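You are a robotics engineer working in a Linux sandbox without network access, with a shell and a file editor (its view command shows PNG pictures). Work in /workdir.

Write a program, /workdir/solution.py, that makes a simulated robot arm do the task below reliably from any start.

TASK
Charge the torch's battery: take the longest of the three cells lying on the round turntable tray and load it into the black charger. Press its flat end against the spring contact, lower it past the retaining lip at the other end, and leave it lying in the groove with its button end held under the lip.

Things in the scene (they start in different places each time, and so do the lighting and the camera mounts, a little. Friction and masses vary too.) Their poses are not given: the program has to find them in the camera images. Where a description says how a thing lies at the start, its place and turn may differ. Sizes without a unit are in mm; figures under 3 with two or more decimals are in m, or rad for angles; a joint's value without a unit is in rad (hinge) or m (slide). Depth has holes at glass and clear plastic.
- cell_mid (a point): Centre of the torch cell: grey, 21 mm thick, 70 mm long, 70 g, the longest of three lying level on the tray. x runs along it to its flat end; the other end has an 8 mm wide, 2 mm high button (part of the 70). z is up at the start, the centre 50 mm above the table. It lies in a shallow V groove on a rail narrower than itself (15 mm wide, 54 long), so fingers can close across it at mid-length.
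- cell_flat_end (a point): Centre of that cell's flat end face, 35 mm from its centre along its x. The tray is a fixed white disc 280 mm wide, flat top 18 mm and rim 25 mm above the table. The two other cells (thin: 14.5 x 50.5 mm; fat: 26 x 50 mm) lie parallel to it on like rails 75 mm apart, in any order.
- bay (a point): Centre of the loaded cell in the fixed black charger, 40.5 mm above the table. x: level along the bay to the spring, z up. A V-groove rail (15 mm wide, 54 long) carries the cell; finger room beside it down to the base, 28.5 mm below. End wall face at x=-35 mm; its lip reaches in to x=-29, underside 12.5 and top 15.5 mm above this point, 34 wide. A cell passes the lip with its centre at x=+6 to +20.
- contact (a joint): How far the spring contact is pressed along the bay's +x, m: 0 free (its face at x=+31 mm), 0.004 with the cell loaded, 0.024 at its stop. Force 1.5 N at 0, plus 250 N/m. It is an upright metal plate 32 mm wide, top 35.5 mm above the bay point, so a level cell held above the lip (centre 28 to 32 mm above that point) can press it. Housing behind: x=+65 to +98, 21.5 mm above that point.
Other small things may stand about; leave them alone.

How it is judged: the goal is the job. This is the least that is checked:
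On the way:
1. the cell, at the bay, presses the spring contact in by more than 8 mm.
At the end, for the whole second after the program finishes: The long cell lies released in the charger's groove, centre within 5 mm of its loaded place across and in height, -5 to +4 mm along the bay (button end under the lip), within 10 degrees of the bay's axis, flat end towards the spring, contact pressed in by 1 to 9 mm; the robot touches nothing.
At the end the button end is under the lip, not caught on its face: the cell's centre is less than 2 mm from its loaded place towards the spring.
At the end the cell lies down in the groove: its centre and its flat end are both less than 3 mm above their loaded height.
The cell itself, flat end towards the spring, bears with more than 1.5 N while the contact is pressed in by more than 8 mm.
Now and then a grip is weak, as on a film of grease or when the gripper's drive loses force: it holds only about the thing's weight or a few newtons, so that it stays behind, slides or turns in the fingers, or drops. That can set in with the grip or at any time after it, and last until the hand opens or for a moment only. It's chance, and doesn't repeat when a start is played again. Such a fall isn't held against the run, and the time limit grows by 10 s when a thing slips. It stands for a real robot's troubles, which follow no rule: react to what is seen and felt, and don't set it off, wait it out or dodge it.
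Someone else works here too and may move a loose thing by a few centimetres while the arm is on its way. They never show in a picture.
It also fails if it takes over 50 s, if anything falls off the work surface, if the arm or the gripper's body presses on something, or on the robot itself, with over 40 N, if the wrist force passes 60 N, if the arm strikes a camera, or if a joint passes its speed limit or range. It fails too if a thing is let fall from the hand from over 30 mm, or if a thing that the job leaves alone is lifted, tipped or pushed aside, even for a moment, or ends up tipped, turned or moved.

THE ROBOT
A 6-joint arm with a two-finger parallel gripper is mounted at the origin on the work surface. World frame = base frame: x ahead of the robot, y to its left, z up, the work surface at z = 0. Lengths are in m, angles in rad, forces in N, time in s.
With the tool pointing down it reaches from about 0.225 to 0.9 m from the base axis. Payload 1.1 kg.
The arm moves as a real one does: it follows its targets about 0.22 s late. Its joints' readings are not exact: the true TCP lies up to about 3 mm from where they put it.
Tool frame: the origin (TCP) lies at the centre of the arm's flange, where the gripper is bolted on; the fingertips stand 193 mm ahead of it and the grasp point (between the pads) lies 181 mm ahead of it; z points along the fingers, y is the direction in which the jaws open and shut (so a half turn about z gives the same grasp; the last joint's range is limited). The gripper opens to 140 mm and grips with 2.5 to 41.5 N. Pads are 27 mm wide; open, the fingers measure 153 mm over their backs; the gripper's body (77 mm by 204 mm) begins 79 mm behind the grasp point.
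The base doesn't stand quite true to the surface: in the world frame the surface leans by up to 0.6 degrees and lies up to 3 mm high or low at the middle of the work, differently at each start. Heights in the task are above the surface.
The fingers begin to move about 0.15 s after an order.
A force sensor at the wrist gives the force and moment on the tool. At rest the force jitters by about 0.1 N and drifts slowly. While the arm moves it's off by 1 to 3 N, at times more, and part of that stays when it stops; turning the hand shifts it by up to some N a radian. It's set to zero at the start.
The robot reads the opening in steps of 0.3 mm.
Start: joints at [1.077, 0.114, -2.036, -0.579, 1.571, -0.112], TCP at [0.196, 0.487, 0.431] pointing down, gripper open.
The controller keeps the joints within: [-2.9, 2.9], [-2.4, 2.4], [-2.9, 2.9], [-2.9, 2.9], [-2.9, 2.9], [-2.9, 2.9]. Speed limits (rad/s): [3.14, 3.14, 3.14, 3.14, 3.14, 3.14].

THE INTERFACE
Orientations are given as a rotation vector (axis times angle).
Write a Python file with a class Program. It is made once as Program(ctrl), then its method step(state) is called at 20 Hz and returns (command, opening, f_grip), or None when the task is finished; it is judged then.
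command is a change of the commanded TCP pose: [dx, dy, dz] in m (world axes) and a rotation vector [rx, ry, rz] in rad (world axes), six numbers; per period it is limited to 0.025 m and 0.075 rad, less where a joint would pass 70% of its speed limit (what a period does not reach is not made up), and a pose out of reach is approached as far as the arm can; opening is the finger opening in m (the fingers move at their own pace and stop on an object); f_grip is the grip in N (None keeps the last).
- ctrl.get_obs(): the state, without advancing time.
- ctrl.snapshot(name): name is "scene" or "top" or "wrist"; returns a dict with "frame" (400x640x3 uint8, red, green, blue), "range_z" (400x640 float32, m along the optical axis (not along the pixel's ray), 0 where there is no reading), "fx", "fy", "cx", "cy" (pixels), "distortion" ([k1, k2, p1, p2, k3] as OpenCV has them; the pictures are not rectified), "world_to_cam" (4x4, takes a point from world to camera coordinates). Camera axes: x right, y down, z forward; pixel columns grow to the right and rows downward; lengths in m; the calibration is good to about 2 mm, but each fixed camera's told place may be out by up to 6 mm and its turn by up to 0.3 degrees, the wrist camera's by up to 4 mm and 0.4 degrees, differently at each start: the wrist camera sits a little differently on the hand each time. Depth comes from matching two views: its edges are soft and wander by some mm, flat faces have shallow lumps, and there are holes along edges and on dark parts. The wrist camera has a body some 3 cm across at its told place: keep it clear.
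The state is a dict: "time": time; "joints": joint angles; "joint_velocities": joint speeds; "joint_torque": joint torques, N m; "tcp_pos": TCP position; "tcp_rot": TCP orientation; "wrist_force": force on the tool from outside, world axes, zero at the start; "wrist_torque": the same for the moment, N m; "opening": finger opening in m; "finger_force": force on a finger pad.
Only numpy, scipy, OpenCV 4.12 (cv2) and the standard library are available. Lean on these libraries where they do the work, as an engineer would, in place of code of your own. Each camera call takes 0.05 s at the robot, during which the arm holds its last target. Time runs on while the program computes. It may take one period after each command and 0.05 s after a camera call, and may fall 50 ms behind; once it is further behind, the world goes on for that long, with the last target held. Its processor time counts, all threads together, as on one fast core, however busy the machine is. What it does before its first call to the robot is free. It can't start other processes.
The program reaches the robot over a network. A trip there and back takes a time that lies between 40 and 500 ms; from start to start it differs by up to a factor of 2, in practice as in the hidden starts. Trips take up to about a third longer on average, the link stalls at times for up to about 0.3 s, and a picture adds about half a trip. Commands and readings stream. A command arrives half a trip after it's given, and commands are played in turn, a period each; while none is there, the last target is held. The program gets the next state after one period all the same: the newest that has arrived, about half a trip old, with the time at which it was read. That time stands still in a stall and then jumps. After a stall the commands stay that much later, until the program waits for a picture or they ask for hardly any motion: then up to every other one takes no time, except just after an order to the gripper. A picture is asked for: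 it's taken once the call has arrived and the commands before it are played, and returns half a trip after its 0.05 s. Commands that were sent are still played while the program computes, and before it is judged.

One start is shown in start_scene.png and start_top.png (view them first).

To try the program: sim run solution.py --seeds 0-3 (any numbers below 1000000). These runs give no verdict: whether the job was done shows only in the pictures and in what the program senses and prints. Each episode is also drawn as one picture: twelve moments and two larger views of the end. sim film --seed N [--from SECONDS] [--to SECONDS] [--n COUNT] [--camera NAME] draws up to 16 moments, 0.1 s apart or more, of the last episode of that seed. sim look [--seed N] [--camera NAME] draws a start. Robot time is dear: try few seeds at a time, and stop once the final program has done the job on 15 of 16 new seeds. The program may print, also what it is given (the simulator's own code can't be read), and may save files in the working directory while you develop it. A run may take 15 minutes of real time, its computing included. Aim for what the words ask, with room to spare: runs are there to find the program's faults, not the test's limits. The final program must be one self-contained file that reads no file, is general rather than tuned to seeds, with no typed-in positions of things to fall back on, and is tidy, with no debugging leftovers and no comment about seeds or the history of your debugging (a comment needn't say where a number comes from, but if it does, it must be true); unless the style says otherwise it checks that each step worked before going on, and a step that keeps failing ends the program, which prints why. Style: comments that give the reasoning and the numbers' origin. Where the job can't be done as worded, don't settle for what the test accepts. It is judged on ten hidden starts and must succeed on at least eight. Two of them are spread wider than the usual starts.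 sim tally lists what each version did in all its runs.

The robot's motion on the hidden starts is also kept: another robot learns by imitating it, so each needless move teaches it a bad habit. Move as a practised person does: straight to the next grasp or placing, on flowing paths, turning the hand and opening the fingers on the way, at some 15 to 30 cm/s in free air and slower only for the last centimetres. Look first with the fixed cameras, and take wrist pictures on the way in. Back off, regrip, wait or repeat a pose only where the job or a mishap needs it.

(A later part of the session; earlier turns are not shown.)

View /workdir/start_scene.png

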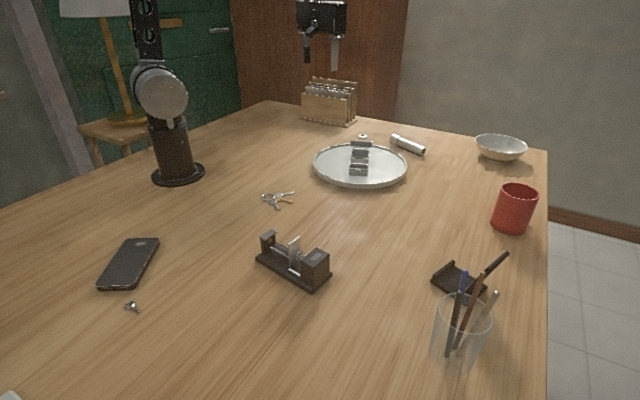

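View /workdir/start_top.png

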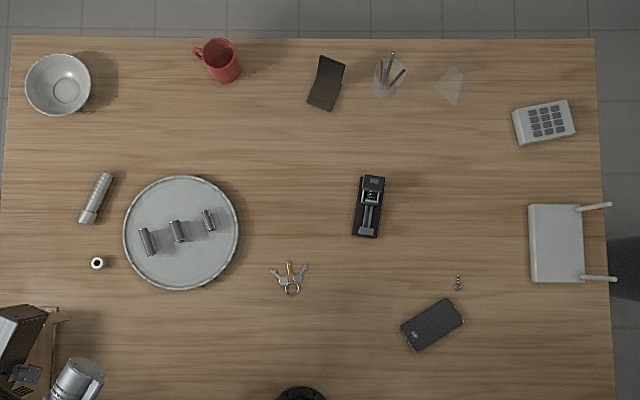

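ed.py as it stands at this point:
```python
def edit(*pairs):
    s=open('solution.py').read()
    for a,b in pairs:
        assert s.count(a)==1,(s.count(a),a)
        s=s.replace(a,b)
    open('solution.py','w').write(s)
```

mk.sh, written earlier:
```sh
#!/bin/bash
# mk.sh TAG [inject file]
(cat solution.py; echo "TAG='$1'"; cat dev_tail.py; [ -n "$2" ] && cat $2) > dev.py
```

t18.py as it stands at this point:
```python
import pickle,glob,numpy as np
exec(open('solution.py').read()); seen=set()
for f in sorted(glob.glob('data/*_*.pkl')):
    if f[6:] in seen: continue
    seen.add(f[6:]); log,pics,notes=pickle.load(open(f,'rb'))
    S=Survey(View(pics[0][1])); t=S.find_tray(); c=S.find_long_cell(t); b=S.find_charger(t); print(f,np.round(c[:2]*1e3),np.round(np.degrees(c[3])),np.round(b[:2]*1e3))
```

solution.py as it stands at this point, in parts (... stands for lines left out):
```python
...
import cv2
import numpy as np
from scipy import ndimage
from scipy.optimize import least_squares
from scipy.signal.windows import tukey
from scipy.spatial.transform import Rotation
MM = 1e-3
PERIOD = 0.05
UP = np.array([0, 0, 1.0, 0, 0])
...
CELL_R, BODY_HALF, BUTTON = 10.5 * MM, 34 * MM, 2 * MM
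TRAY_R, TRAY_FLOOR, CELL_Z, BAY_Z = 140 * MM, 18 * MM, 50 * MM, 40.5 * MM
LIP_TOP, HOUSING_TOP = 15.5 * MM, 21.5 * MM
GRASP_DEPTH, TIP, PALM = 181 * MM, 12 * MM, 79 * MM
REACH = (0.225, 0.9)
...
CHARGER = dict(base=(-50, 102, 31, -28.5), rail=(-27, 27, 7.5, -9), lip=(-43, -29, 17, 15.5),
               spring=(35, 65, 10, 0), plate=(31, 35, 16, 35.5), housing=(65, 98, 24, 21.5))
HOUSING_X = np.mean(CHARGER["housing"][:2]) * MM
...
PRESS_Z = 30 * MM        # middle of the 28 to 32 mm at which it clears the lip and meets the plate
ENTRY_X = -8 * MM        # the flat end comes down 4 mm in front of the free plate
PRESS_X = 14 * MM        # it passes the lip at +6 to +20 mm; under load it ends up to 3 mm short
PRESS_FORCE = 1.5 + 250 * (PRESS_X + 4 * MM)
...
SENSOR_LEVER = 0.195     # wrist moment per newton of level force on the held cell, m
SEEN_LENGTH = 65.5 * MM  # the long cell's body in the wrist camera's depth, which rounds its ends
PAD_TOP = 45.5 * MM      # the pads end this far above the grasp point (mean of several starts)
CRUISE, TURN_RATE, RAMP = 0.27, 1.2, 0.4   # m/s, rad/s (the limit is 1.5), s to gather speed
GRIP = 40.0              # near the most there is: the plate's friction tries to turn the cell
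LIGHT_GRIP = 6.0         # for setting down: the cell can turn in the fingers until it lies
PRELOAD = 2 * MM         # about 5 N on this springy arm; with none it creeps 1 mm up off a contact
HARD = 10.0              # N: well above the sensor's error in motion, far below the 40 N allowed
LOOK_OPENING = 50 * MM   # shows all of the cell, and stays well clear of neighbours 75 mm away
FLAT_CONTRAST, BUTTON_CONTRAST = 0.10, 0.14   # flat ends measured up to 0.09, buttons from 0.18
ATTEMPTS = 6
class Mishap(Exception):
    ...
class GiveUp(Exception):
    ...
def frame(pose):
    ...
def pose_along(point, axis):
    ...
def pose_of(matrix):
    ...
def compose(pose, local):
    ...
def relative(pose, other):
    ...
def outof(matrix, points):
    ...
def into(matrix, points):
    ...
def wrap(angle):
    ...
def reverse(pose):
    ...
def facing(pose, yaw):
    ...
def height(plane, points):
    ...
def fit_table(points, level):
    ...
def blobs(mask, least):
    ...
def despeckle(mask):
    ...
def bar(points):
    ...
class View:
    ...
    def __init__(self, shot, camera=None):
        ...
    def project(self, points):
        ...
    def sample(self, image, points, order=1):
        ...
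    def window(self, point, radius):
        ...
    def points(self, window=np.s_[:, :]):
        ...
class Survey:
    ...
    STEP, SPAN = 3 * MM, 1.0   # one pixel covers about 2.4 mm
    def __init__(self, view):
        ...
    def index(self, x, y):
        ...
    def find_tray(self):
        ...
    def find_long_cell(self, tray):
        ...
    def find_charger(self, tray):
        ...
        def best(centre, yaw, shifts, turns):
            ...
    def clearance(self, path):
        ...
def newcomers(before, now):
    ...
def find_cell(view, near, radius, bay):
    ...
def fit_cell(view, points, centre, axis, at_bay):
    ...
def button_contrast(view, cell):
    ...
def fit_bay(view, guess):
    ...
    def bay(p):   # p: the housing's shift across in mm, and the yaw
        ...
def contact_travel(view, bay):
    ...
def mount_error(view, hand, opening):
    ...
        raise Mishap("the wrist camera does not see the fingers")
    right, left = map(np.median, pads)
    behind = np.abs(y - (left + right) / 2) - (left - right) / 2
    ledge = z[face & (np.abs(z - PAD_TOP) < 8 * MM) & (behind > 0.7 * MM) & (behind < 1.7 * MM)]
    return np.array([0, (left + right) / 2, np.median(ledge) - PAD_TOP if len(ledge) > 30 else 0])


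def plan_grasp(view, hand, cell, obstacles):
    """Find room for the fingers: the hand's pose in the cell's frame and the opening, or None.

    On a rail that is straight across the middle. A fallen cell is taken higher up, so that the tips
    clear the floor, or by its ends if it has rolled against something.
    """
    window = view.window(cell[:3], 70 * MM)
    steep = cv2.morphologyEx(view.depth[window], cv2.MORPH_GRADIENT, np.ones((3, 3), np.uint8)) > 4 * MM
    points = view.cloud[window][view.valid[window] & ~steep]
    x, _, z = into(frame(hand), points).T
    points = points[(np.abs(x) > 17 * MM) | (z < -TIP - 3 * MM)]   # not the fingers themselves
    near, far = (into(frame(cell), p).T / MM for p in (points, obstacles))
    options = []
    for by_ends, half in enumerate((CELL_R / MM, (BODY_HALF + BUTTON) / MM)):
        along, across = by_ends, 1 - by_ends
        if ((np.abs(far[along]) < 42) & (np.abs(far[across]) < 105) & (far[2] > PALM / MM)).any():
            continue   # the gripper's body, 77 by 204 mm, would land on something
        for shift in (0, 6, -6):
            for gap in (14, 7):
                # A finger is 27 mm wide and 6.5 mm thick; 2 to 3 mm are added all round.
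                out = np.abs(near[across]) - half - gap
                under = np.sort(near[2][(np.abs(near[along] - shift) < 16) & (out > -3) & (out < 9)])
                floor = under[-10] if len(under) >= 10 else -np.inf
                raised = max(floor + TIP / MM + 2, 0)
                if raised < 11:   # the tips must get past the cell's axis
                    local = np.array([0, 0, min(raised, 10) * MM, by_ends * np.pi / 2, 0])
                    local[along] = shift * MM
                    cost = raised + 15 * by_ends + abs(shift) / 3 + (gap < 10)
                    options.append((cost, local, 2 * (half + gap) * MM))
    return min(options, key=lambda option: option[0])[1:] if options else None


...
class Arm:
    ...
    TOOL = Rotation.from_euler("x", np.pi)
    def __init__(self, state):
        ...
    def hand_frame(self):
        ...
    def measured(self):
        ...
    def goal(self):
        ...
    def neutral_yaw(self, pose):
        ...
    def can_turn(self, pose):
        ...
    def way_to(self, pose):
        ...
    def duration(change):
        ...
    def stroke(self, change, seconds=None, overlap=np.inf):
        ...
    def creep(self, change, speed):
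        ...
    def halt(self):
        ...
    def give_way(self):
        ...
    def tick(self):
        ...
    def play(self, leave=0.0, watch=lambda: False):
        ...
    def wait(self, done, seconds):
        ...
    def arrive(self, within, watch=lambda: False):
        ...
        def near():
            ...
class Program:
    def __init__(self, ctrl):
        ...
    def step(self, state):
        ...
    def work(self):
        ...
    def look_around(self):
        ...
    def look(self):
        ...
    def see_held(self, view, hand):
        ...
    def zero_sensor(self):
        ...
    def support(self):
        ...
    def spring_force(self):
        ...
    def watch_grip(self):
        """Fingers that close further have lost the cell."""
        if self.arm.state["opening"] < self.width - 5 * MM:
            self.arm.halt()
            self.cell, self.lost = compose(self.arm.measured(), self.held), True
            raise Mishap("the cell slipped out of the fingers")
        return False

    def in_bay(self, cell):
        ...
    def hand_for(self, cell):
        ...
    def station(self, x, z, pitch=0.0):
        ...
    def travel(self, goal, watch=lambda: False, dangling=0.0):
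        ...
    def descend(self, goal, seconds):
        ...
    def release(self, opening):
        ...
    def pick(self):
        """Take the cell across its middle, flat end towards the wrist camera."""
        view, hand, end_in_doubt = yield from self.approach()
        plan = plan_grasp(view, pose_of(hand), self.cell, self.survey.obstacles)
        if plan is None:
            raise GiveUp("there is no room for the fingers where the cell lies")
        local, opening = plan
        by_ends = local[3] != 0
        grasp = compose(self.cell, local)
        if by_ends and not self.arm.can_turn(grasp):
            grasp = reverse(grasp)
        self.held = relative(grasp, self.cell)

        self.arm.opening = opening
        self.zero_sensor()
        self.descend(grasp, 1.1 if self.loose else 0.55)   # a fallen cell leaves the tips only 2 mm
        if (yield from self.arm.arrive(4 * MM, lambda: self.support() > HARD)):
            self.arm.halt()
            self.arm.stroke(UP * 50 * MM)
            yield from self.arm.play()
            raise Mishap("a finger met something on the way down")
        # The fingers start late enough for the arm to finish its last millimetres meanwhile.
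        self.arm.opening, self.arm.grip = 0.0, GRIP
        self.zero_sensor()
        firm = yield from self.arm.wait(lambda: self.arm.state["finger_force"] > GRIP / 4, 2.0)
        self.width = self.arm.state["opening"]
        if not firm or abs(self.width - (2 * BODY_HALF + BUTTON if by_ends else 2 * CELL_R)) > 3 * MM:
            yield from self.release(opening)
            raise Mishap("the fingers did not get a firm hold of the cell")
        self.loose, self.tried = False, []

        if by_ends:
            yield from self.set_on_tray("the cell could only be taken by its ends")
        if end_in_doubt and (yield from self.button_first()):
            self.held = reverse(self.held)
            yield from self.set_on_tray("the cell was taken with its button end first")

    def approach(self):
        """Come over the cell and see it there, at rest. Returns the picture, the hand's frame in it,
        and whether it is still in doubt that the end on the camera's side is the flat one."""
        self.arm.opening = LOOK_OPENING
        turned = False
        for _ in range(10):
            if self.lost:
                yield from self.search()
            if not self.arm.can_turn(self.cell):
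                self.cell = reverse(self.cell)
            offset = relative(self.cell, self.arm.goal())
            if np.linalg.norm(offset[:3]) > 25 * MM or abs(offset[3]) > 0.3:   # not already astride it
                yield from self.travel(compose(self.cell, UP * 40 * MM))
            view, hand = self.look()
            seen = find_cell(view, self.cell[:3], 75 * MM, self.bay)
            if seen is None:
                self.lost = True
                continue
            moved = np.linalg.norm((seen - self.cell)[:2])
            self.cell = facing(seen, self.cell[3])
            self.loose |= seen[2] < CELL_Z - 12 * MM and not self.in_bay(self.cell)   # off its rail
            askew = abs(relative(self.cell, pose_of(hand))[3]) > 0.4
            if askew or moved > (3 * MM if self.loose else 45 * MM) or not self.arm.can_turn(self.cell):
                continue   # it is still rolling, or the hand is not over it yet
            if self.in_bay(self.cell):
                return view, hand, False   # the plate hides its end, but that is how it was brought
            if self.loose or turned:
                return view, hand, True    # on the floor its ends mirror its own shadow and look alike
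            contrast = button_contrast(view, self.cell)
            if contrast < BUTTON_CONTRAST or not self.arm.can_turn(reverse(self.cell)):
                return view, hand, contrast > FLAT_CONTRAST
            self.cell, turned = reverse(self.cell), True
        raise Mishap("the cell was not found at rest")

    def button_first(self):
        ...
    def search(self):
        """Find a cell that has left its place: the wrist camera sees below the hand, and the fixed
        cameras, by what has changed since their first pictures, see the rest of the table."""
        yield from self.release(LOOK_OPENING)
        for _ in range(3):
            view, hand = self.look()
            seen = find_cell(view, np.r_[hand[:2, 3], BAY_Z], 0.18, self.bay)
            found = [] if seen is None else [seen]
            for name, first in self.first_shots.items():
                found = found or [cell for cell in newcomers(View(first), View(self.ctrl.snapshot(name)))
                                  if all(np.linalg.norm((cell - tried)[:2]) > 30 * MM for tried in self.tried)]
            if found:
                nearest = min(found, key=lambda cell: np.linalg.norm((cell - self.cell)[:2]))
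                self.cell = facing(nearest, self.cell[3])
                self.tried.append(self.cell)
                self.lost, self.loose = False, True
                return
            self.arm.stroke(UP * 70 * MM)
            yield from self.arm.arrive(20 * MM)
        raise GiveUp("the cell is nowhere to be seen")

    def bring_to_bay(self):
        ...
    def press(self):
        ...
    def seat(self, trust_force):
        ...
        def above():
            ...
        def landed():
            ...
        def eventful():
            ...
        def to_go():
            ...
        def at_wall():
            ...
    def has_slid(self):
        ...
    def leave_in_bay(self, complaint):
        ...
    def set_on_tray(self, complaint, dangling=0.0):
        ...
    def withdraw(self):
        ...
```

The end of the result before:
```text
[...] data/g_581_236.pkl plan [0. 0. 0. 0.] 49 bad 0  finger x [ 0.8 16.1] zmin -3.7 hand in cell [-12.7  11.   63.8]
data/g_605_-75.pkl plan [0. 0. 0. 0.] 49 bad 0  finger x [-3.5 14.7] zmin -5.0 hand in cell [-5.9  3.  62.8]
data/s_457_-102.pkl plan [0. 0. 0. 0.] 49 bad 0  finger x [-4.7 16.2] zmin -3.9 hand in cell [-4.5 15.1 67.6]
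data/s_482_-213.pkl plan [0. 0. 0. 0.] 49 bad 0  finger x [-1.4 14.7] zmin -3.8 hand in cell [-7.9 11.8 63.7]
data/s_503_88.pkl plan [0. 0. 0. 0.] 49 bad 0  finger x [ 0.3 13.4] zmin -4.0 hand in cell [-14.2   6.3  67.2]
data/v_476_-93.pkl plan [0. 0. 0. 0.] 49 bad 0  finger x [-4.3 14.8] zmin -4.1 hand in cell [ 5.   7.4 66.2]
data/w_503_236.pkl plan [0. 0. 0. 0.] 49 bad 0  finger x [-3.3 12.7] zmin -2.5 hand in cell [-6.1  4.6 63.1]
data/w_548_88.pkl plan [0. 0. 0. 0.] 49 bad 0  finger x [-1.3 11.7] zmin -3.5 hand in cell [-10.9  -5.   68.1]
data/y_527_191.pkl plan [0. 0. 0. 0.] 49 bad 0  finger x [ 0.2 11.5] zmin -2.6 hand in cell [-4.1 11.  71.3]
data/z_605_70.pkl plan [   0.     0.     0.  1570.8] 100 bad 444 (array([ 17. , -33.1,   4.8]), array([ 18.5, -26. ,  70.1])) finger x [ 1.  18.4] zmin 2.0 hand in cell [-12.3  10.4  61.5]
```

```bash
cd /workdir && cp solution.py sol_v17.py && cat > e100.py <<'EOF'
from ed import edit
edit(("""    x, _, z = into(frame(hand), points).T
    points = points[(np.abs(x) > 17 * MM) | (z < -TIP - 3 * MM)]   # not the fingers themselves
""","""    # Leave out the gripper itself. The pads' edges, 13.5 mm out, can appear up to 6 mm further
    # through the camera's error, and soft depth adds some 3 mm.
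    x, _, z = into(frame(hand), points).T
    points = points[(z < -TIP - 3 * MM) | (np.abs(x) > 23 * MM) & (z < PAD_TOP)]
"""))
EOF
python3 e100.py && cat > t20.py <<'EOF'
# old vs new grasp plans on every recorded pick picture, also with the camera shifted along the hand's x
import pickle,glob,numpy as np
np.set_printoptions(precision=1,suppress=True,linewidth=200)
old={}; exec(open('sol_v17.py').read(),old); exec(open('solution.py').read())
n=0; cnt={'old':0,'new':0}
fmt=lambda p: None if p is None else (tuple(np.round(p[0][:4]*[1e3,1e3,1e3,57.3]).astype(int).tolist()),round(p[1]*1e3))
for f in sorted(glob.glob('data/*_*.pkl')):
    log,pics,notes=pickle.load(open(f,'rb'))
    S=Survey(View(pics[0][1])); t=S.find_tray(); bay=S.find_charger(t)
    arm=Arm(log[0][0]); w=[p for p in pics if p[0]=='wrist']
    v=View(w[0][1]); hand=arm.hand_frame(); told=np.linalg.inv(hand)@v.camera; mount=told.copy(); mount[:3,3]-=mount_error(v,hand,log[0][0]['opening'])
    for k,p in enumerate(w[1:]):
        if p[3]!='pick': continue
        hand=np.linalg.inv(told@p[1]['world_to_cam'])
        for dx in ((0,-3,3) if k==0 else (0,)):
            m=mount.copy(); m[0,3]+=dx*MM; view=View(p[1],hand@m)
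            cell=find_cell(view,hand[:3,3]-[0,0,.04],.075,bay)
            if cell is None: continue
            cell=facing(cell,pose_of(hand)[3])
            a,b=fmt(old['plan_grasp'](view,pose_of(hand),cell,S.obstacles)),fmt(plan_grasp(view,pose_of(hand),cell,S.obstacles))
            if k==0:
                n+=1; cnt['old']+=a!=((0,0,0,0),49); cnt['new']+=b!=((0,0,0,0),49)
            elif a!=b: print('later pick differs',f,k,a,b)
print(n,'first picks; not the plain grasp:',cnt)
EOF
python3 t20.py
```

```text
later pick differs data/f_437_-280.pkl 5 ((0, 0, 5, 0), 35) ((0, 0, 5, 0), 49)
later pick differs data/f_437_-280.pkl 6 ((-6, 0, 5, 0), 35) ((0, 0, 5, 0), 49)
later pick differs data/f_437_-280.pkl 7 ((-6, 0, 0, 0), 49) ((0, 0, 0, 0), 49)
later pick differs data/g_605_-75.pkl 3 ((0, 0, 0, 0), 35) ((0, 0, 0, 0), 49)
later pick differs data/s_482_-213.pkl 12 ((0, 0, 5, 90), 100) ((0, 0, 5, 0), 49)
later pick differs data/z_605_70.pkl 2 ((0, 0, 5, 0), 35) ((0, 0, 5, 0), 49)
later pick differs data/z_605_70.pkl 3 ((0, 0, 5, 0), 35) ((0, 0, 5, 0), 49)
102 first picks; not the plain grasp: {'old': 13, 'new': 0}
```

```bash
cd /workdir && cat > t21.py <<'EOF'
import pickle,numpy as np,cv2
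log,pics,notes=pickle.load(open('data/s_482_-213.pkl','rb'))
print('\n'.join(notes))
w=[p for p in pics if p[0]=='wrist'][1:]
print([(i,p[3],round(log[min(p[2],len(log)-1)][0]['time'],1)) for i,p in enumerate(w)])
cv2.imwrite('a.png',np.hstack([w[k][1]['frame'] for k in (11,12)])[...,::-1])
EOF
python3 t21.py
```

View /workdir/a.png

```text
    mount_error [ 0.  -1.4  1.6]
0.00 pick held None cell [ 478.7 -212.2   50.   -12.1   -0. ] bay [604.7 143.   40.5 -24.    0. ]
    find_cell [ 478.2 -214.    52.   -15.7   -0.1]
    button_contrast 0.029
    plan_grasp (array([0., 0., 0., 0., 0.]), 0.049)
5.08 bring_to_bay held [ 0. -0.  0. -0. -0.]
    fit_bay [596.4 139.7  42.6 -21.9   0.1]
    find_cell [589.9 136.4 121.8 -24.2  -0.2]
7.17 press held [ 0.4 -0.4 -0.8 -0.  -0.1]
    find_cell [598.2 139.1  68.5 -22.2  -0.5]
8.65 leave_in_bay held [-11.9  -0.5  -5.2  -0.   -0.7]
    find_cell [598.1 139.2  68.3 -22.3  -0.4]
10.71 pick held [-11.9  -0.5  -5.2  -0.   -0.7] cell [591.8 141.5  58.1 -21.9  27.2] bay [596.4 139.7  42.6 -21.9   0.1]
    find_cell None
10.71 search held [-11.9  -0.5  -5.2  -0.   -0.7]
    newcomers []
    newcomers [array([595.2, 116.3,  71.1, 142.2,   0. ])]
    find_cell [589.  142.3  58.5 -20.8  29.8]
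    find_cell [585.5 144.   61.1 -20.2  29.2]
    find_cell [585.  144.4  61.4 -20.   29.7]
    button_contrast 0.0
    plan_grasp (array([0., 0., 0., 0., 0.]), 0.049)
14.82 bring_to_bay held [ 0.  0.  0.  0. -0.]
    fit_bay [598.1 139.9  42.  -22.1   0.1]
    find_cell None
    fit_bay [598.3 139.8  42.1 -22.2   0.1]
    find_cell None
    fit_bay [598.2 139.9  42.  -22.1   0.1]
    find_cell None
16.18 set_on_tray held [ 0.  0.  0.  0. -0.]
20.69 pick held [ 0.  0.  0.  0. -0.] cell [ 560.2 -230.8   30.1   77.9    0. ] bay [596.4 139.7  42.6 -21.9   0.1]
    find_cell [ 563.  -221.9   29.9   78.6   -0.3]
    find_cell [ 562.9 -222.1   30.    78.    -0.5]
    button_contrast 0.057
    plan_grasp (array([0., 0., 5., 0., 0.]), 0.049)
22.35 bring_to_bay held [ 0.  0. -5. -0.  0.]
    fit_bay [597.  139.6  42.7 -22.1   0.1]
    find_cell [584.3 132.7 125.5 -18.2  -0.3]
24.55 press held [ 0.2 -0.5 -5.6  0.  -0.2]
26.11 seat held [ 0.2 -0.5 -5.6  0.  -0.2]
28.81 withdraw held [ 0.2 -0.5 -5.6  0.  -0.2]
    find_cell [596.3 139.5  42.8 -20.8   0.4]
    contact_travel 5.2
final cell in bay [-0.6 -0.3  0.1  1.3  0.3]
[(0, 'pick', 3.8), (1, 'bring_to_bay', 7.2), (2, 'press', 8.7), (3, 'leave_in_bay', 8.7), (4, 'pick', 10.7), (5, 'pick', 12.3), (6, 'pick', 13.4), (7, 'pick', 13.4), (8, 'bring_to_bay', 14.8), (9, 'bring_to_bay', 15.3), (10, 'bring_to_bay', 15.7), (11, 'set_on_tray', 18.3), (12, 'pick', 20.7), (13, 'pick', 20.9), (14, 'bring_to_bay', 24.6), (15, 'withdraw', 29.8)]
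```

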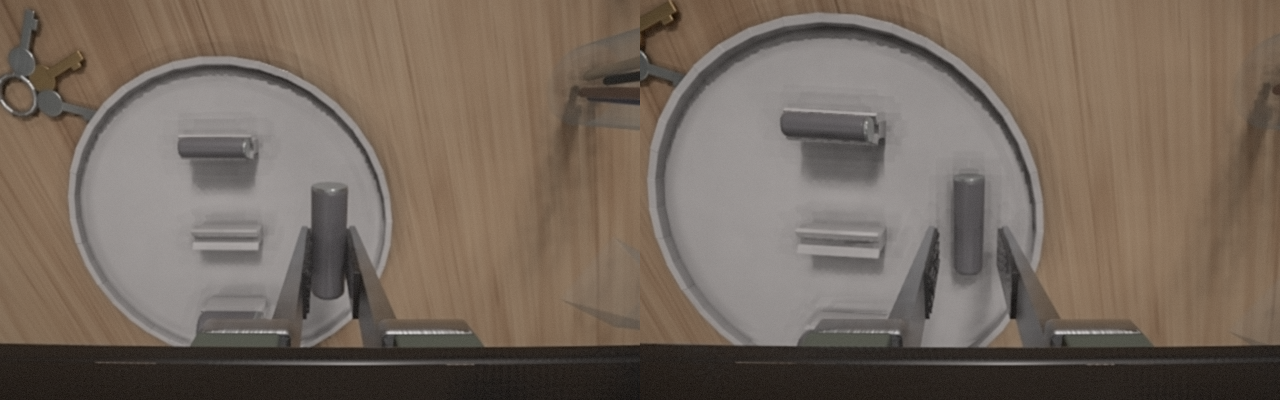

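```bash
cd /workdir && sim run solution.py --seeds 113 | grep -v drawn; sim run solution.py --seeds 200-204 | grep -v drawn
```

```text
seed 113: ran (11.72 s)
  peaks (forces smoothed over 0.04 s; joint_speed as a share of its limit): {'wrist_N': 11.51, 'joint_speed': 0.17}
  printed:
    The cell is loaded: seen -0.1 mm above its seat and -0.1 mm aside, with the contact 5.0 mm in.
1 run
seed 200: ran (12.22 s)
  peaks (forces smoothed over 0.04 s; joint_speed as a share of its limit): {'wrist_N': 10.6, 'joint_speed': 0.15}
  printed:
    The cell is loaded: seen 0.4 mm above its seat and 0.0 mm aside, with the contact 5.3 mm in.
seed 201: ran (12.49 s)
  peaks (forces smoothed over 0.04 s; joint_speed as a share of its limit): {'wrist_N': 9.37, 'joint_speed': 0.21}
  printed:
    The cell is loaded: seen 0.2 mm above its seat and -0.0 mm aside, with the contact 4.8 mm in.
seed 202: ran (11.73 s)
  peaks (forces smoothed over 0.04 s; joint_speed as a share of its limit): {'wrist_N': 11.14, 'joint_speed': 0.24}
  printed:
    The cell is loaded: seen 0.2 mm above its seat and 0.1 mm aside, with the contact 4.8 mm in.
seed 203: ran (11.3 s)
  peaks (forces smoothed over 0.04 s; joint_speed as a share of its limit): {'wrist_N': 9.9, 'joint_speed': 0.21}
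  printed:
    The cell is loaded: seen 0.3 mm above its seat and 0.1 mm aside, with the contact 4.4 mm in.
seed 204: ran (11.43 s)
  peaks (forces smoothed over 0.04 s; joint_speed as a share of its limit): {'wrist_N': 9.82, 'joint_speed': 0.27}
  printed:
    The cell is loaded: seen 0.2 mm above its seat and -0.3 mm aside, with the contact 4.6 mm in.
5 run
```

```bash
cd /workdir && sim run solution.py --seeds 205-210 | grep -v drawn
```

```text
seed 205: ran (12.12 s, 0.07 s of it while the program computed)
  peaks (forces smoothed over 0.04 s; joint_speed as a share of its limit): {'wrist_N': 10.24, 'joint_speed': 0.16}
  printed:
    The cell is loaded: seen 0.0 mm above its seat and 0.4 mm aside, with the contact 5.2 mm in.
seed 206: ran (11.72 s)
  peaks (forces smoothed over 0.04 s; joint_speed as a share of its limit): {'wrist_N': 11.46, 'joint_speed': 0.21}
  printed:
    The cell is loaded: seen 0.1 mm above its seat and 0.4 mm aside, with the contact 5.3 mm in.
seed 207: ran (11.22 s)
  peaks (forces smoothed over 0.04 s; joint_speed as a share of its limit): {'wrist_N': 11.9, 'joint_speed': 0.19}
  printed:
    The cell is loaded: seen 0.2 mm above its seat and -0.9 mm aside, with the contact 4.6 mm in.
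seed 208: ran (18.31 s)
  peaks (forces smoothed over 0.04 s; joint_speed as a share of its limit): {'wrist_N': 12.37, 'joint_speed': 0.39}
  printed:
    4.5 s: the cell slipped out of the fingers.
    The cell is loaded: seen 0.1 mm above its seat and -0.3 mm aside, with the contact 4.8 mm in.
seed 209: ran (12.62 s)
  peaks (forces smoothed over 0.04 s; joint_speed as a share of its limit): {'wrist_N': 11.45, 'joint_speed': 0.2}
  printed:
    The cell is loaded: seen 0.1 mm above its seat and -0.2 mm aside, with the contact 5.0 mm in.
seed 210: ran (11.96 s)
  peaks (forces smoothed over 0.04 s; joint_speed as a share of its limit): {'wrist_N': 9.54, 'joint_speed': 0.34}
  printed:
    The cell is loaded: seen 0.3 mm above its seat and -0.2 mm aside, with the contact 5.8 mm in.
6 run
```

```bash
cd /workdir && sim film --seed 208 --from 3.8 --to 12 --n 16 --camera wrist; ls pics | grep _208
```

```text
picture: /workdir/pics/part_3_208.png
film_76_208.png
part_3_208.png
```

View /workdir/pics/part_3_208.png

View /workdir/pics/film_76_208.png

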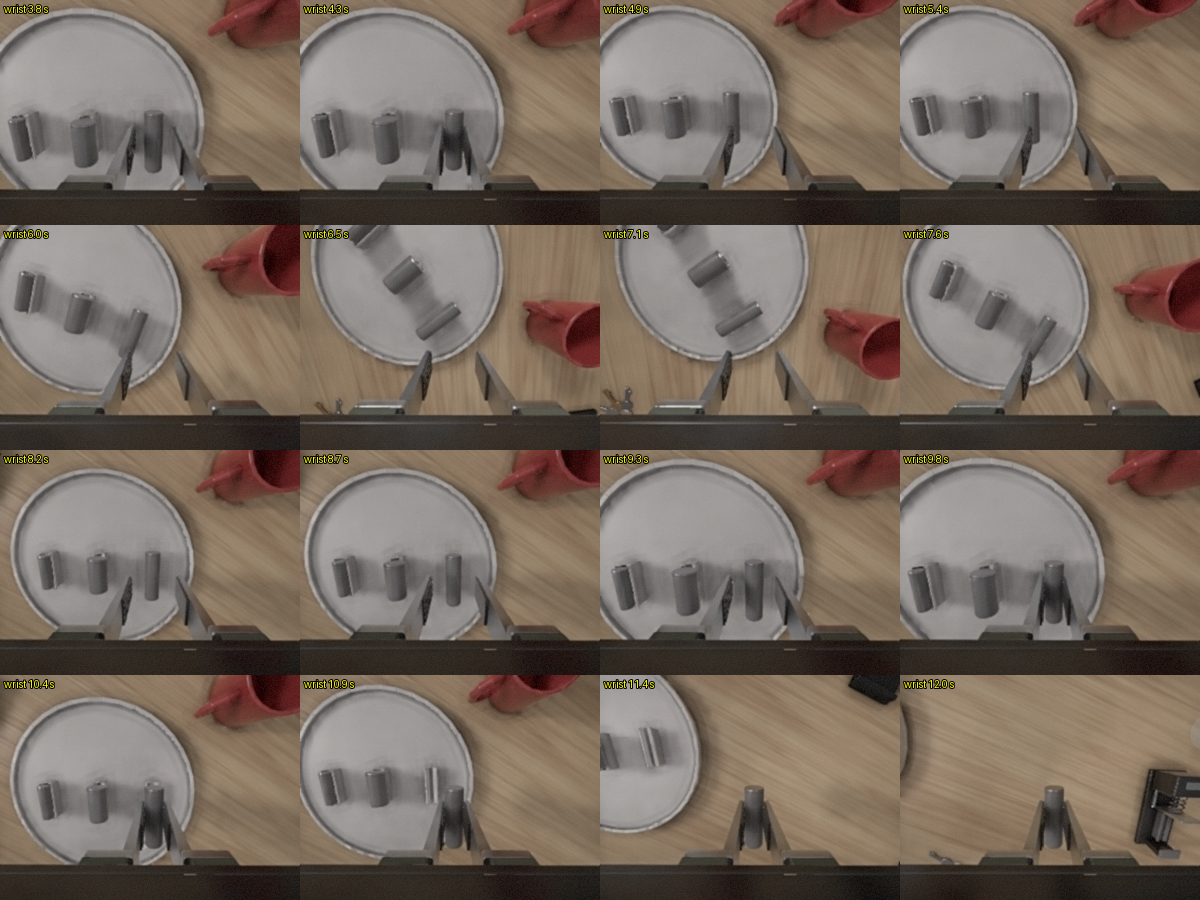

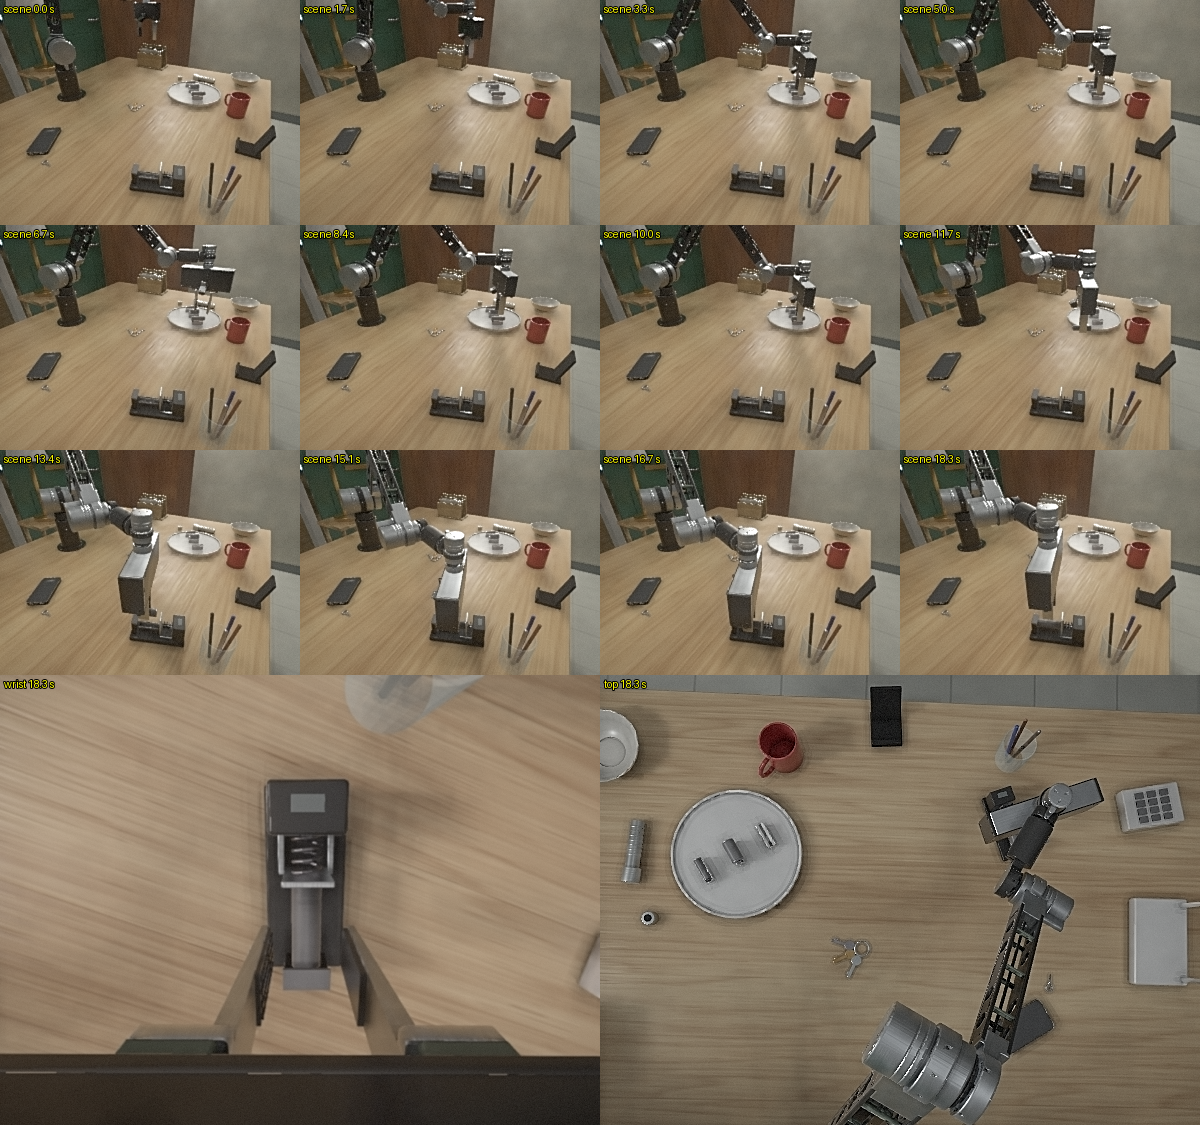

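```bash
cd /workdir && cp solution.py sol_v18.py && cat > e101.py <<'EOF'
from ed import edit
edit(('''        """Fingers that close further have lost the cell."""
        if self.arm.state["opening"] < self.width - 5 * MM:
            self.arm.halt()
            self.cell, self.lost = compose(self.arm.measured(), self.held), True
''','''        """Fingers that close further have lost the cell. If the hand is still about over where the
        cell last lay, it has most likely stayed there, so no search is needed."""
        if self.arm.state["opening"] < self.width - 5 * MM:
            self.arm.halt()
            here = compose(self.arm.measured(), self.held)
            if np.linalg.norm((here - self.cell)[:2]) > 50 * MM:
                self.cell, self.lost = here, True
'''),
('''                yield from self.travel(compose(self.cell, UP * 40 * MM))
            view, hand = self.look()
''','''                yield from self.travel(compose(self.cell, UP * 40 * MM))
            yield from self.release(LOOK_OPENING)   # after a slip the fingers may still be opening
            view, hand = self.look()
'''),
('''            for name, first in self.first_shots.items():
                found = found or [cell for cell in newcomers(View(first), View(self.ctrl.snapshot(name)))
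                                  if all(np.linalg.norm((cell - tried)[:2]) > 30 * MM for tried in self.tried)]
''','''            skip = self.tried + [pose_of(hand)]   # to a fixed camera, a finger looks much like the cell
            for name, first in self.first_shots.items():
                found = found or [cell for cell in newcomers(View(first), View(self.ctrl.snapshot(name)))
                                  if all(np.linalg.norm((cell - place)[:2]) > 50 * MM for place in skip)]
'''))
EOF
python3 e101.py; cat i_stay.py; echo ---; cat i_drop.py; echo ---; cat i_slide.py
```

```text
def inject(s,r):
    if s.count.get('bring_to_bay')==1 and s.phase=='bring_to_bay' and s.arm.measured()[2]<s.cell[2]+.02: return r[0],0.023,r[2]
    return r
Program.inject=inject
---
def inject(s,r):
    if s.count.get('bring_to_bay')==1 and s.phase=='bring_to_bay':
        d=np.linalg.norm((s.arm.pose-s.cell)[:2])/np.linalg.norm((s.bay-s.cell)[:2])
        if d>FRAC and not hasattr(s,'n'): s.n=0
    if hasattr(s,'n') and s.n<4: s.n+=1; return r[0],0.024,r[2]
    return r
Program.inject=inject
---
def inject(s,r):
    if s.count.get('pick')==1 and s.phase in('press',) and r[1]==0 and 0<s.arm.state['time']-s.t0 and relative(s.bay,compose(s.arm.pose,s.held))[0]>-.003: return r[0],0.02095,2.5
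    if s.count.get('pick')==1 and s.phase in('seat','leave_in_bay') and r[1]==0: return r[0],0,2.5
    return r
Program.inject=inject
```

```bash
cd /workdir && ./mk.sh h i_stay.py; sim run dev.py --seeds 208 | grep -v drawn
(echo "FRAC=0.06"; cat i_drop.py) > i_tmp.py; ./mk.sh h i_tmp.py; sim run dev.py --seeds 201 | grep -v drawn
(echo "FRAC=0.55"; cat i_drop.py) > i_tmp.py; ./mk.sh h i_tmp.py; sim run dev.py --seeds 202 | grep -v drawn; sim tally | tail -4
```

```text
seed 208: ran (15.07 s)
  peaks (forces smoothed over 0.04 s; joint_speed as a share of its limit): {'wrist_N': 11.08, 'joint_speed': 0.15}
  printed:
        mount_error [ 0.  -1.2  1.2]
    0.00 pick held None cell [620.9 243.2  50.   30.7  -0. ] bay [ 645.2 -290.1   40.5   18.     0. ]
        find_cell [624.4 249.7  53.4  33.1  -0.4]
        button_contrast 0.028
        plan_grasp (array([0., 0., 0., 0., 0.]), 0.049)
    3.95 bring_to_bay held [-0. -0.  0. -0. -0.]
    4.8 s: the cell slipped out of the fingers.
    4.75 pick held [-0. -0.  0. -0. -0.] cell [624.4 249.7  53.4  33.1  -0.4] bay [ 645.2 -290.1   40.5   18.     0. ]
        find_cell [624.7 250.2  53.5  31.8   0. ]
        button_contrast 0.028
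        plan_grasp (array([0., 0., 0., 0., 0.]), 0.049)
    6.87 bring_to_bay held [-0.  0.  0.  0. -0.]
        fit_bay [ 647.5 -284.4   41.3   21.1   -0.2]
        find_cell [ 632.4 -282.4  122.3   17.9   -0.6]
    9.52 press held [ 0.  -0.3 -0.5 -0.  -0.6]
    10.83 seat held [ 0.  -0.3 -0.5 -0.  -0.6]
    12.73 withdraw held [ 0.  -0.3 -0.5 -0.  -0.6]
        find_cell [ 646.9 -284.6   41.5   20.3   -0.4]
        contact_travel 5.1
    The cell is loaded: seen 0.2 mm above its seat and 0.1 mm aside, with the contact 5.1 mm in.
    final cell in bay [-0.6  0.1  0.2 -0.8 -0.1]
    /workdir/data/h_584_308.pkl
1 run
seed 201: ran (26.25 s)
  peaks (forces smoothed over 0.04 s; joint_speed as a share of its limit): {'wrist_N': 9.48, 'joint_speed': 0.4}
  printed:
        mount_error [ 0.   1.5 -1.8]
    0.00 pick held None cell [460.1 382.3  50.   -2.3  -0. ] bay [ 649.4 -257.3   40.5    3.     0. ]
        find_cell [461.  380.7  51.2  -1.3  -0.3]
        button_contrast 0.003
        plan_grasp (array([0., 0., 0., 0., 0.]), 0.049)
    3.33 bring_to_bay held [-0.  0.  0.  0. -0.]
    4.4 s: the cell slipped out of the fingers.
    4.43 pick held [-0.  0.  0.  0. -0.] cell [486.2 294.3 104.2  -0.8  -0.4] bay [ 649.4 -257.3   40.5    3.     0. ]
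    4.43 search held [-0.  0.  0.  0. -0.]
        find_cell [474.6 332.8  29.1  -0.2  -0.4]
        find_cell [474.4 332.8  29.4  -1.2  -0.2]
        plan_grasp (array([ 0.,  0.,  5., 90.,  0.]), 0.1)
    9.40 set_on_tray held [  0.   -0.   -5.  -90.   -0.2]
    13.6 s: the cell could only be taken by its ends, so it was set down on the tray.
    13.62 pick held [  0.  -0.  -5. -90.  -0.] cell [537.9 307.9  29.6 -92.3   0. ] bay [ 649.4 -257.3   40.5    3.     0. ]
        find_cell [537.7 306.4  29.6  87.4  -0.6]
        plan_grasp (array([0. , 0. , 5.1, 0. , 0. ]), 0.049)
        find_cell [536.5 305.7  69.7  87.8  -0.2]
        button_contrast 0.0
    17.73 bring_to_bay held [-0.   0.  -5.1  0.   0. ]
        fit_bay [ 648.7 -254.7   38.6    2.7   -0.4]
        find_cell [ 635.3 -245.5  122.6    0.5   -0.5]
    20.45 press held [ 0.2 -0.8 -6.2 -0.  -0.4]
    21.81 seat held [ 0.2 -0.8 -6.2 -0.  -0.4]
    23.81 withdraw held [ 0.2 -0.8 -6.2 -0.  -0.4]
        find_cell [ 648.  -254.9   38.7    2.3   -0.3]
        contact_travel 5.1
    The cell is loaded: seen 0.1 mm above its seat and -0.2 mm aside, with the contact 5.1 mm in.
    final cell in bay [-0.7 -0.2  0.1 -0.4  0.1]
    /workdir/data/h_457_310.pkl
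1 run
seed 202: ran (29.03 s)
  peaks (forces smoothed over 0.04 s; joint_speed as a share of its limit): {'wrist_N': 11.08, 'joint_speed': 0.48}
  printed:
        mount_error [ 0.   2.4 -1.7]
    0.00 pick held None cell [624.  109.4  50.   -1.1  -0. ] bay [ 557.5 -170.2   40.5   16.     0. ]
        find_cell [622.2 113.6  49.7  -2.6  -0.2]
        button_contrast 0.071
        plan_grasp (array([0., 0., 0., 0., 0.]), 0.049)
    4.24 bring_to_bay held [-0.  0.  0. -0.  0.]
    5.7 s: the cell slipped out of the fingers.
    5.74 pick held [-0.  0.  0. -0.  0.] cell [570.3 -88.1 122.9  10.5  -0.4] bay [ 557.5 -170.2   40.5   16.     0. ]
    5.74 search held [-0.  0.  0. -0.  0.]
        find_cell [ 565.5 -118.3    9.8   17.6   -0.1]
        find_cell [ 566.8 -118.4    9.9   15.7    0. ]
        plan_grasp (array([ 0.,  6.,  5., 90.,  0.]), 0.1)
    10.05 set_on_tray held [ -6.   0.  -5. -90.   0.]
    14.6 s: the cell could only be taken by its ends, so it was set down on the tray.
    14.58 pick held [ -6.   0.  -5. -90.   0.] cell [540.  114.6  28.4 -91.1   0. ] bay [ 557.5 -170.2   40.5   16.     0. ]
        find_cell [539.5 115.4  28.3  88.5   0.1]
        plan_grasp (array([0., 0., 5., 0., 0.]), 0.049)
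    18.5 s: the cell slipped out of the fingers.
    18.48 pick held [ 0. -0. -5.  0. -0.] cell [539.5 115.4  28.3 -91.5  -0.1] bay [ 557.5 -170.2   40.5   16.     0. ]
        find_cell [536.9 116.3  28.4  89.7  -0.4]
        plan_grasp (array([0. , 0. , 5.2, 0. , 0. ]), 0.049)
        find_cell [535.3 115.   68.8  89.3  -0.2]
        button_contrast 0.031
    21.26 bring_to_bay held [-0.   0.  -5.2  0.  -0. ]
        fit_bay [ 552.3 -166.4   39.5   16.6   -0.1]
        find_cell [ 545.5 -165.4  122.    12.4    0.3]
    23.39 press held [ 0.3 -0.7 -6.7 -0.   0.4]
    24.73 seat held [ 0.3 -0.7 -6.7 -0.   0.4]
    26.68 withdraw held [ 0.3 -0.7 -6.7 -0.   0.4]
        find_cell [ 552.  -166.9   39.6   17.3   -0.1]
        contact_travel 5.1
    The cell is loaded: seen 0.1 mm above its seat and -0.5 mm aside, with the contact 5.1 mm in.
    final cell in bay [-0.4 -0.5  0.1  0.6 -0. ]
    /workdir/data/h_620_112.pkl
1 run
version 20, dev.py: 1 runs, on seeds 208; peak wrist force 11 N, highest fall 0 mm, largest shift of a thing to be left alone 0 mm
version 21, dev.py: 1 runs, on seeds 201; peak wrist force 10 N, highest fall 39 mm, largest shift of a thing to be left alone 0 mm
version 22, dev.py: 1 runs, on seeds 202; peak wrist force 11 N, highest fall 72 mm, largest shift of a thing to be left alone 0 mm
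The program as it stands hasn't run.
```

```bash
cd /workdir && md5sum solution.py; sim run solution.py --seeds 300-307 | grep -v drawn | grep -v printed:
```

```text
b769293e13b33cb137bea385c00a4d74  solution.py
seed 300: ran (13.74 s)
  peaks (forces smoothed over 0.04 s; joint_speed as a share of its limit): {'wrist_N': 11.79, 'joint_speed': 0.27}
    The cell is loaded: seen 0.0 mm above its seat and -0.0 mm aside, with the contact 5.5 mm in.
seed 301: ran (12.22 s)
  peaks (forces smoothed over 0.04 s; joint_speed as a share of its limit): {'wrist_N': 13.03, 'joint_speed': 0.43}
    The cell is loaded: seen 0.4 mm above its seat and -0.2 mm aside, with the contact 5.0 mm in.
seed 302: ran (13.7 s, 0.05 s of it while the program computed)
  peaks (forces smoothed over 0.04 s; joint_speed as a share of its limit): {'wrist_N': 11.28, 'joint_speed': 0.21}
    The cell is loaded: seen 0.0 mm above its seat and -0.4 mm aside, with the contact 4.8 mm in.
seed 303: ran (14.39 s, 0.05 s of it while the program computed)
  peaks (forces smoothed over 0.04 s; joint_speed as a share of its limit): {'wrist_N': 14.13, 'joint_speed': 0.22}
    The cell is loaded: seen 0.0 mm above its seat and -0.5 mm aside, with the contact 5.3 mm in.
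seed 304: ran (12.03 s)
  peaks (forces smoothed over 0.04 s; joint_speed as a share of its limit): {'wrist_N': 10.11, 'joint_speed': 0.17}
    The cell is loaded: seen 0.2 mm above its seat and -0.4 mm aside, with the contact 4.7 mm in.
seed 305: ran (13.87 s)
  peaks (forces smoothed over 0.04 s; joint_speed as a share of its limit): {'wrist_N': 11.61, 'joint_speed': 0.24}
    The cell is loaded: seen 0.3 mm above its seat and -0.7 mm aside, with the contact 5.0 mm in.
seed 306: ran (11.47 s)
  peaks (forces smoothed over 0.04 s; joint_speed as a share of its limit): {'wrist_N': 12.81, 'joint_speed': 0.46}
    The cell is loaded: seen 0.3 mm above its seat and 0.3 mm aside, with the contact 5.1 mm in.
seed 307: ran (12.08 s)
  peaks (forces smoothed over 0.04 s; joint_speed as a share of its limit): {'wrist_N': 10.04, 'joint_speed': 0.16}
    The cell is loaded: seen 0.2 mm above its seat and -0.7 mm aside, with the contact 4.9 mm in.
8 run
```

```bash
cd /workdir && sim run solution.py --seeds 308-315 | grep -v drawn | grep -v printed:; sim tally | tail -8
cat > t22.py <<'EOF'
import cv2,glob,numpy as np
T=[]
for s in range(300,316):
    im=cv2.imread(sorted(glob.glob(f'pics/film_*_{s}.png'))[-1])[675:,:600][80:350,215:395]
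    im=cv2.resize(im,None,fx=1.1,fy=1.1); cv2.putText(im,str(s),(3,16),0,.55,(0,255,255),2); T.append(im)
cv2.imwrite('a.png',np.vstack([np.hstack(T[:8]),np.hstack(T[8:])]))
EOF
python3 t22.py
```

View /workdir/a.png

```text
seed 308: ran (14.37 s)
  peaks (forces smoothed over 0.04 s; joint_speed as a share of its limit): {'wrist_N': 10.03, 'joint_speed': 0.28}
    The cell is loaded: seen 0.0 mm above its seat and -0.4 mm aside, with the contact 5.3 mm in.
seed 309: ran (11.17 s)
  peaks (forces smoothed over 0.04 s; joint_speed as a share of its limit): {'wrist_N': 12.09, 'joint_speed': 0.17}
    The cell is loaded: seen 0.1 mm above its seat and -0.3 mm aside, with the contact 4.4 mm in.
seed 310: ran (14.92 s)
  peaks (forces smoothed over 0.04 s; joint_speed as a share of its limit): {'wrist_N': 20.06, 'joint_speed': 0.17}
    4.5 s: the cell slipped out of the fingers.
    The cell is loaded: seen 0.2 mm above its seat and 1.0 mm aside, with the contact 4.6 mm in.
seed 311: ran (11.16 s, 0.07 s of it while the program computed)
  peaks (forces smoothed over 0.04 s; joint_speed as a share of its limit): {'wrist_N': 8.3, 'joint_speed': 0.19}
    The cell is loaded: seen 0.4 mm above its seat and 0.2 mm aside, with the contact 5.7 mm in.
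seed 312: ran (12.35 s)
  peaks (forces smoothed over 0.04 s; joint_speed as a share of its limit): {'wrist_N': 12.24, 'joint_speed': 0.2}
    The cell is loaded: seen -0.2 mm above its seat and 0.2 mm aside, with the contact 5.4 mm in.
seed 313: ran (11.35 s)
  peaks (forces smoothed over 0.04 s; joint_speed as a share of its limit): {'wrist_N': 8.4, 'joint_speed': 0.23}
    The cell is loaded: seen 0.4 mm above its seat and -0.4 mm aside, with the contact 5.1 mm in.
seed 314: ran (14.09 s)
  peaks (forces smoothed over 0.04 s; joint_speed as a share of its limit): {'wrist_N': 11.08, 'joint_speed': 0.23}
    The cell is loaded: seen 0.2 mm above its seat and -0.4 mm aside, with the contact 4.9 mm in.
seed 315: ran (12.28 s)
  peaks (forces smoothed over 0.04 s; joint_speed as a share of its limit): {'wrist_N': 16.77, 'joint_speed': 0.17}
    The cell is loaded: seen 0.1 mm above its seat and 0.3 mm aside, with the contact 4.3 mm in.
8 run
version 16, dev.py: 2 runs, on seeds 27-28; peak wrist force 14 N, highest fall 33 mm, largest shift of a thing to be left alone 0 mm
version 17, solution.py: 16 runs, on seeds 100-115; peak wrist force 17 N, highest fall 0 mm, largest shift of a thing to be left alone 0 mm
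version 18, dev.py: 1 runs, on seeds 113; peak wrist force 12 N, highest fall 0 mm, largest shift of a thing to be left alone 0 mm
version 19, solution.py: 12 runs, on seeds 113,200-210; peak wrist force 12 N, highest fall 0 mm, largest shift of a thing to be left alone 0 mm
version 20, dev.py: 1 runs, on seeds 208; peak wrist force 11 N, highest fall 0 mm, largest shift of a thing to be left alone 0 mm
version 21, dev.py: 1 runs, on seeds 201; peak wrist force 10 N, highest fall 39 mm, largest shift of a thing to be left alone 0 mm
version 22, dev.py: 1 runs, on seeds 202; peak wrist force 11 N, highest fall 72 mm, largest shift of a thing to be left alone 0 mm
version 23, solution.py as it stands: 16 runs, on seeds 300-315; peak wrist force 20 N, highest fall 0 mm, largest shift of a thing to be left alone 0 mm
```

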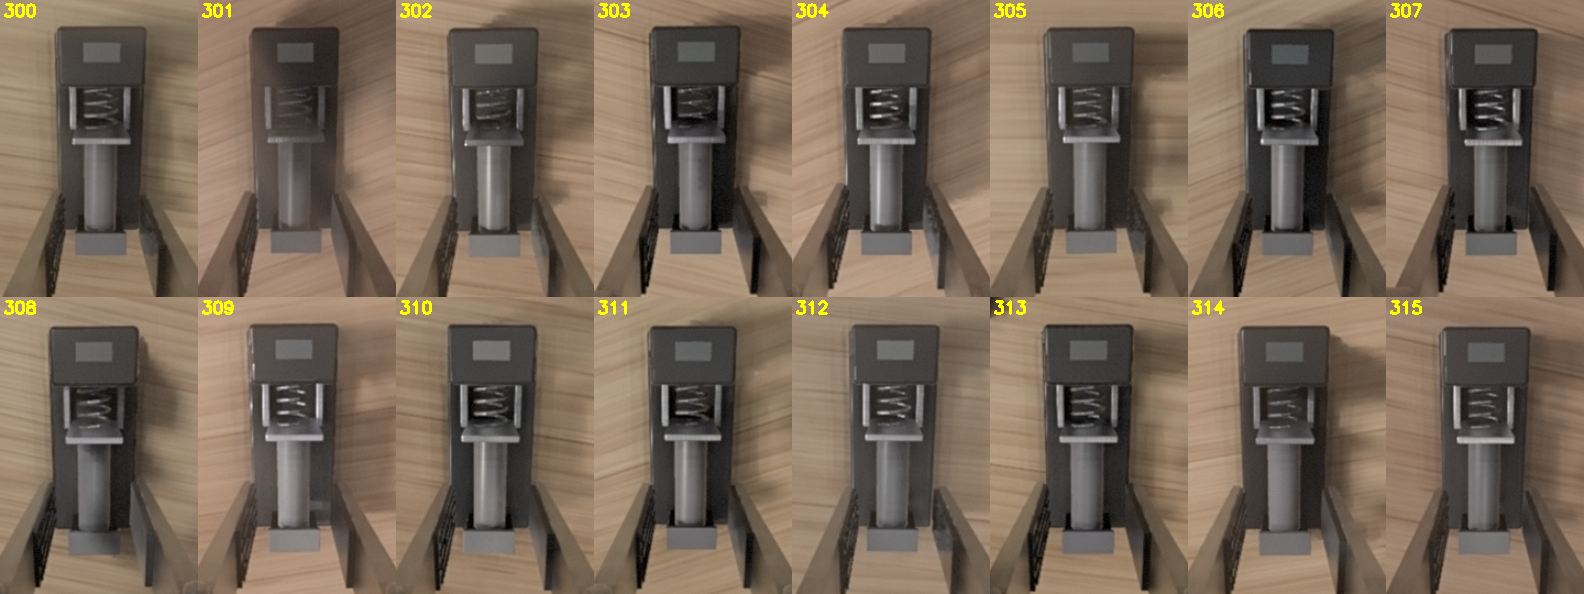

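```bash
cd /workdir && md5sum solution.py; grep -n -i -E "seed|debug|pickle|open\(|TODO|print\(" solution.py; grep -n -E "^(import|from) " solution.py; wc -l solution.py
```

```text
b769293e13b33cb137bea385c00a4d74  solution.py
625:            print(f"Giving up: {reason}.")
639:                print(f"{self.arm.state['time']:.1f} s: {mishap}.")
1020:        print(f"The cell is loaded: seen {z / MM:.1f} mm above its seat and {y / MM:.1f} mm aside, "
13:import cv2
14:import numpy as np
15:from scipy import ndimage
16:from scipy.optimize import least_squares
17:from scipy.signal.windows import tukey
18:from scipy.spatial.transform import Rotation
1021 solution.py
```

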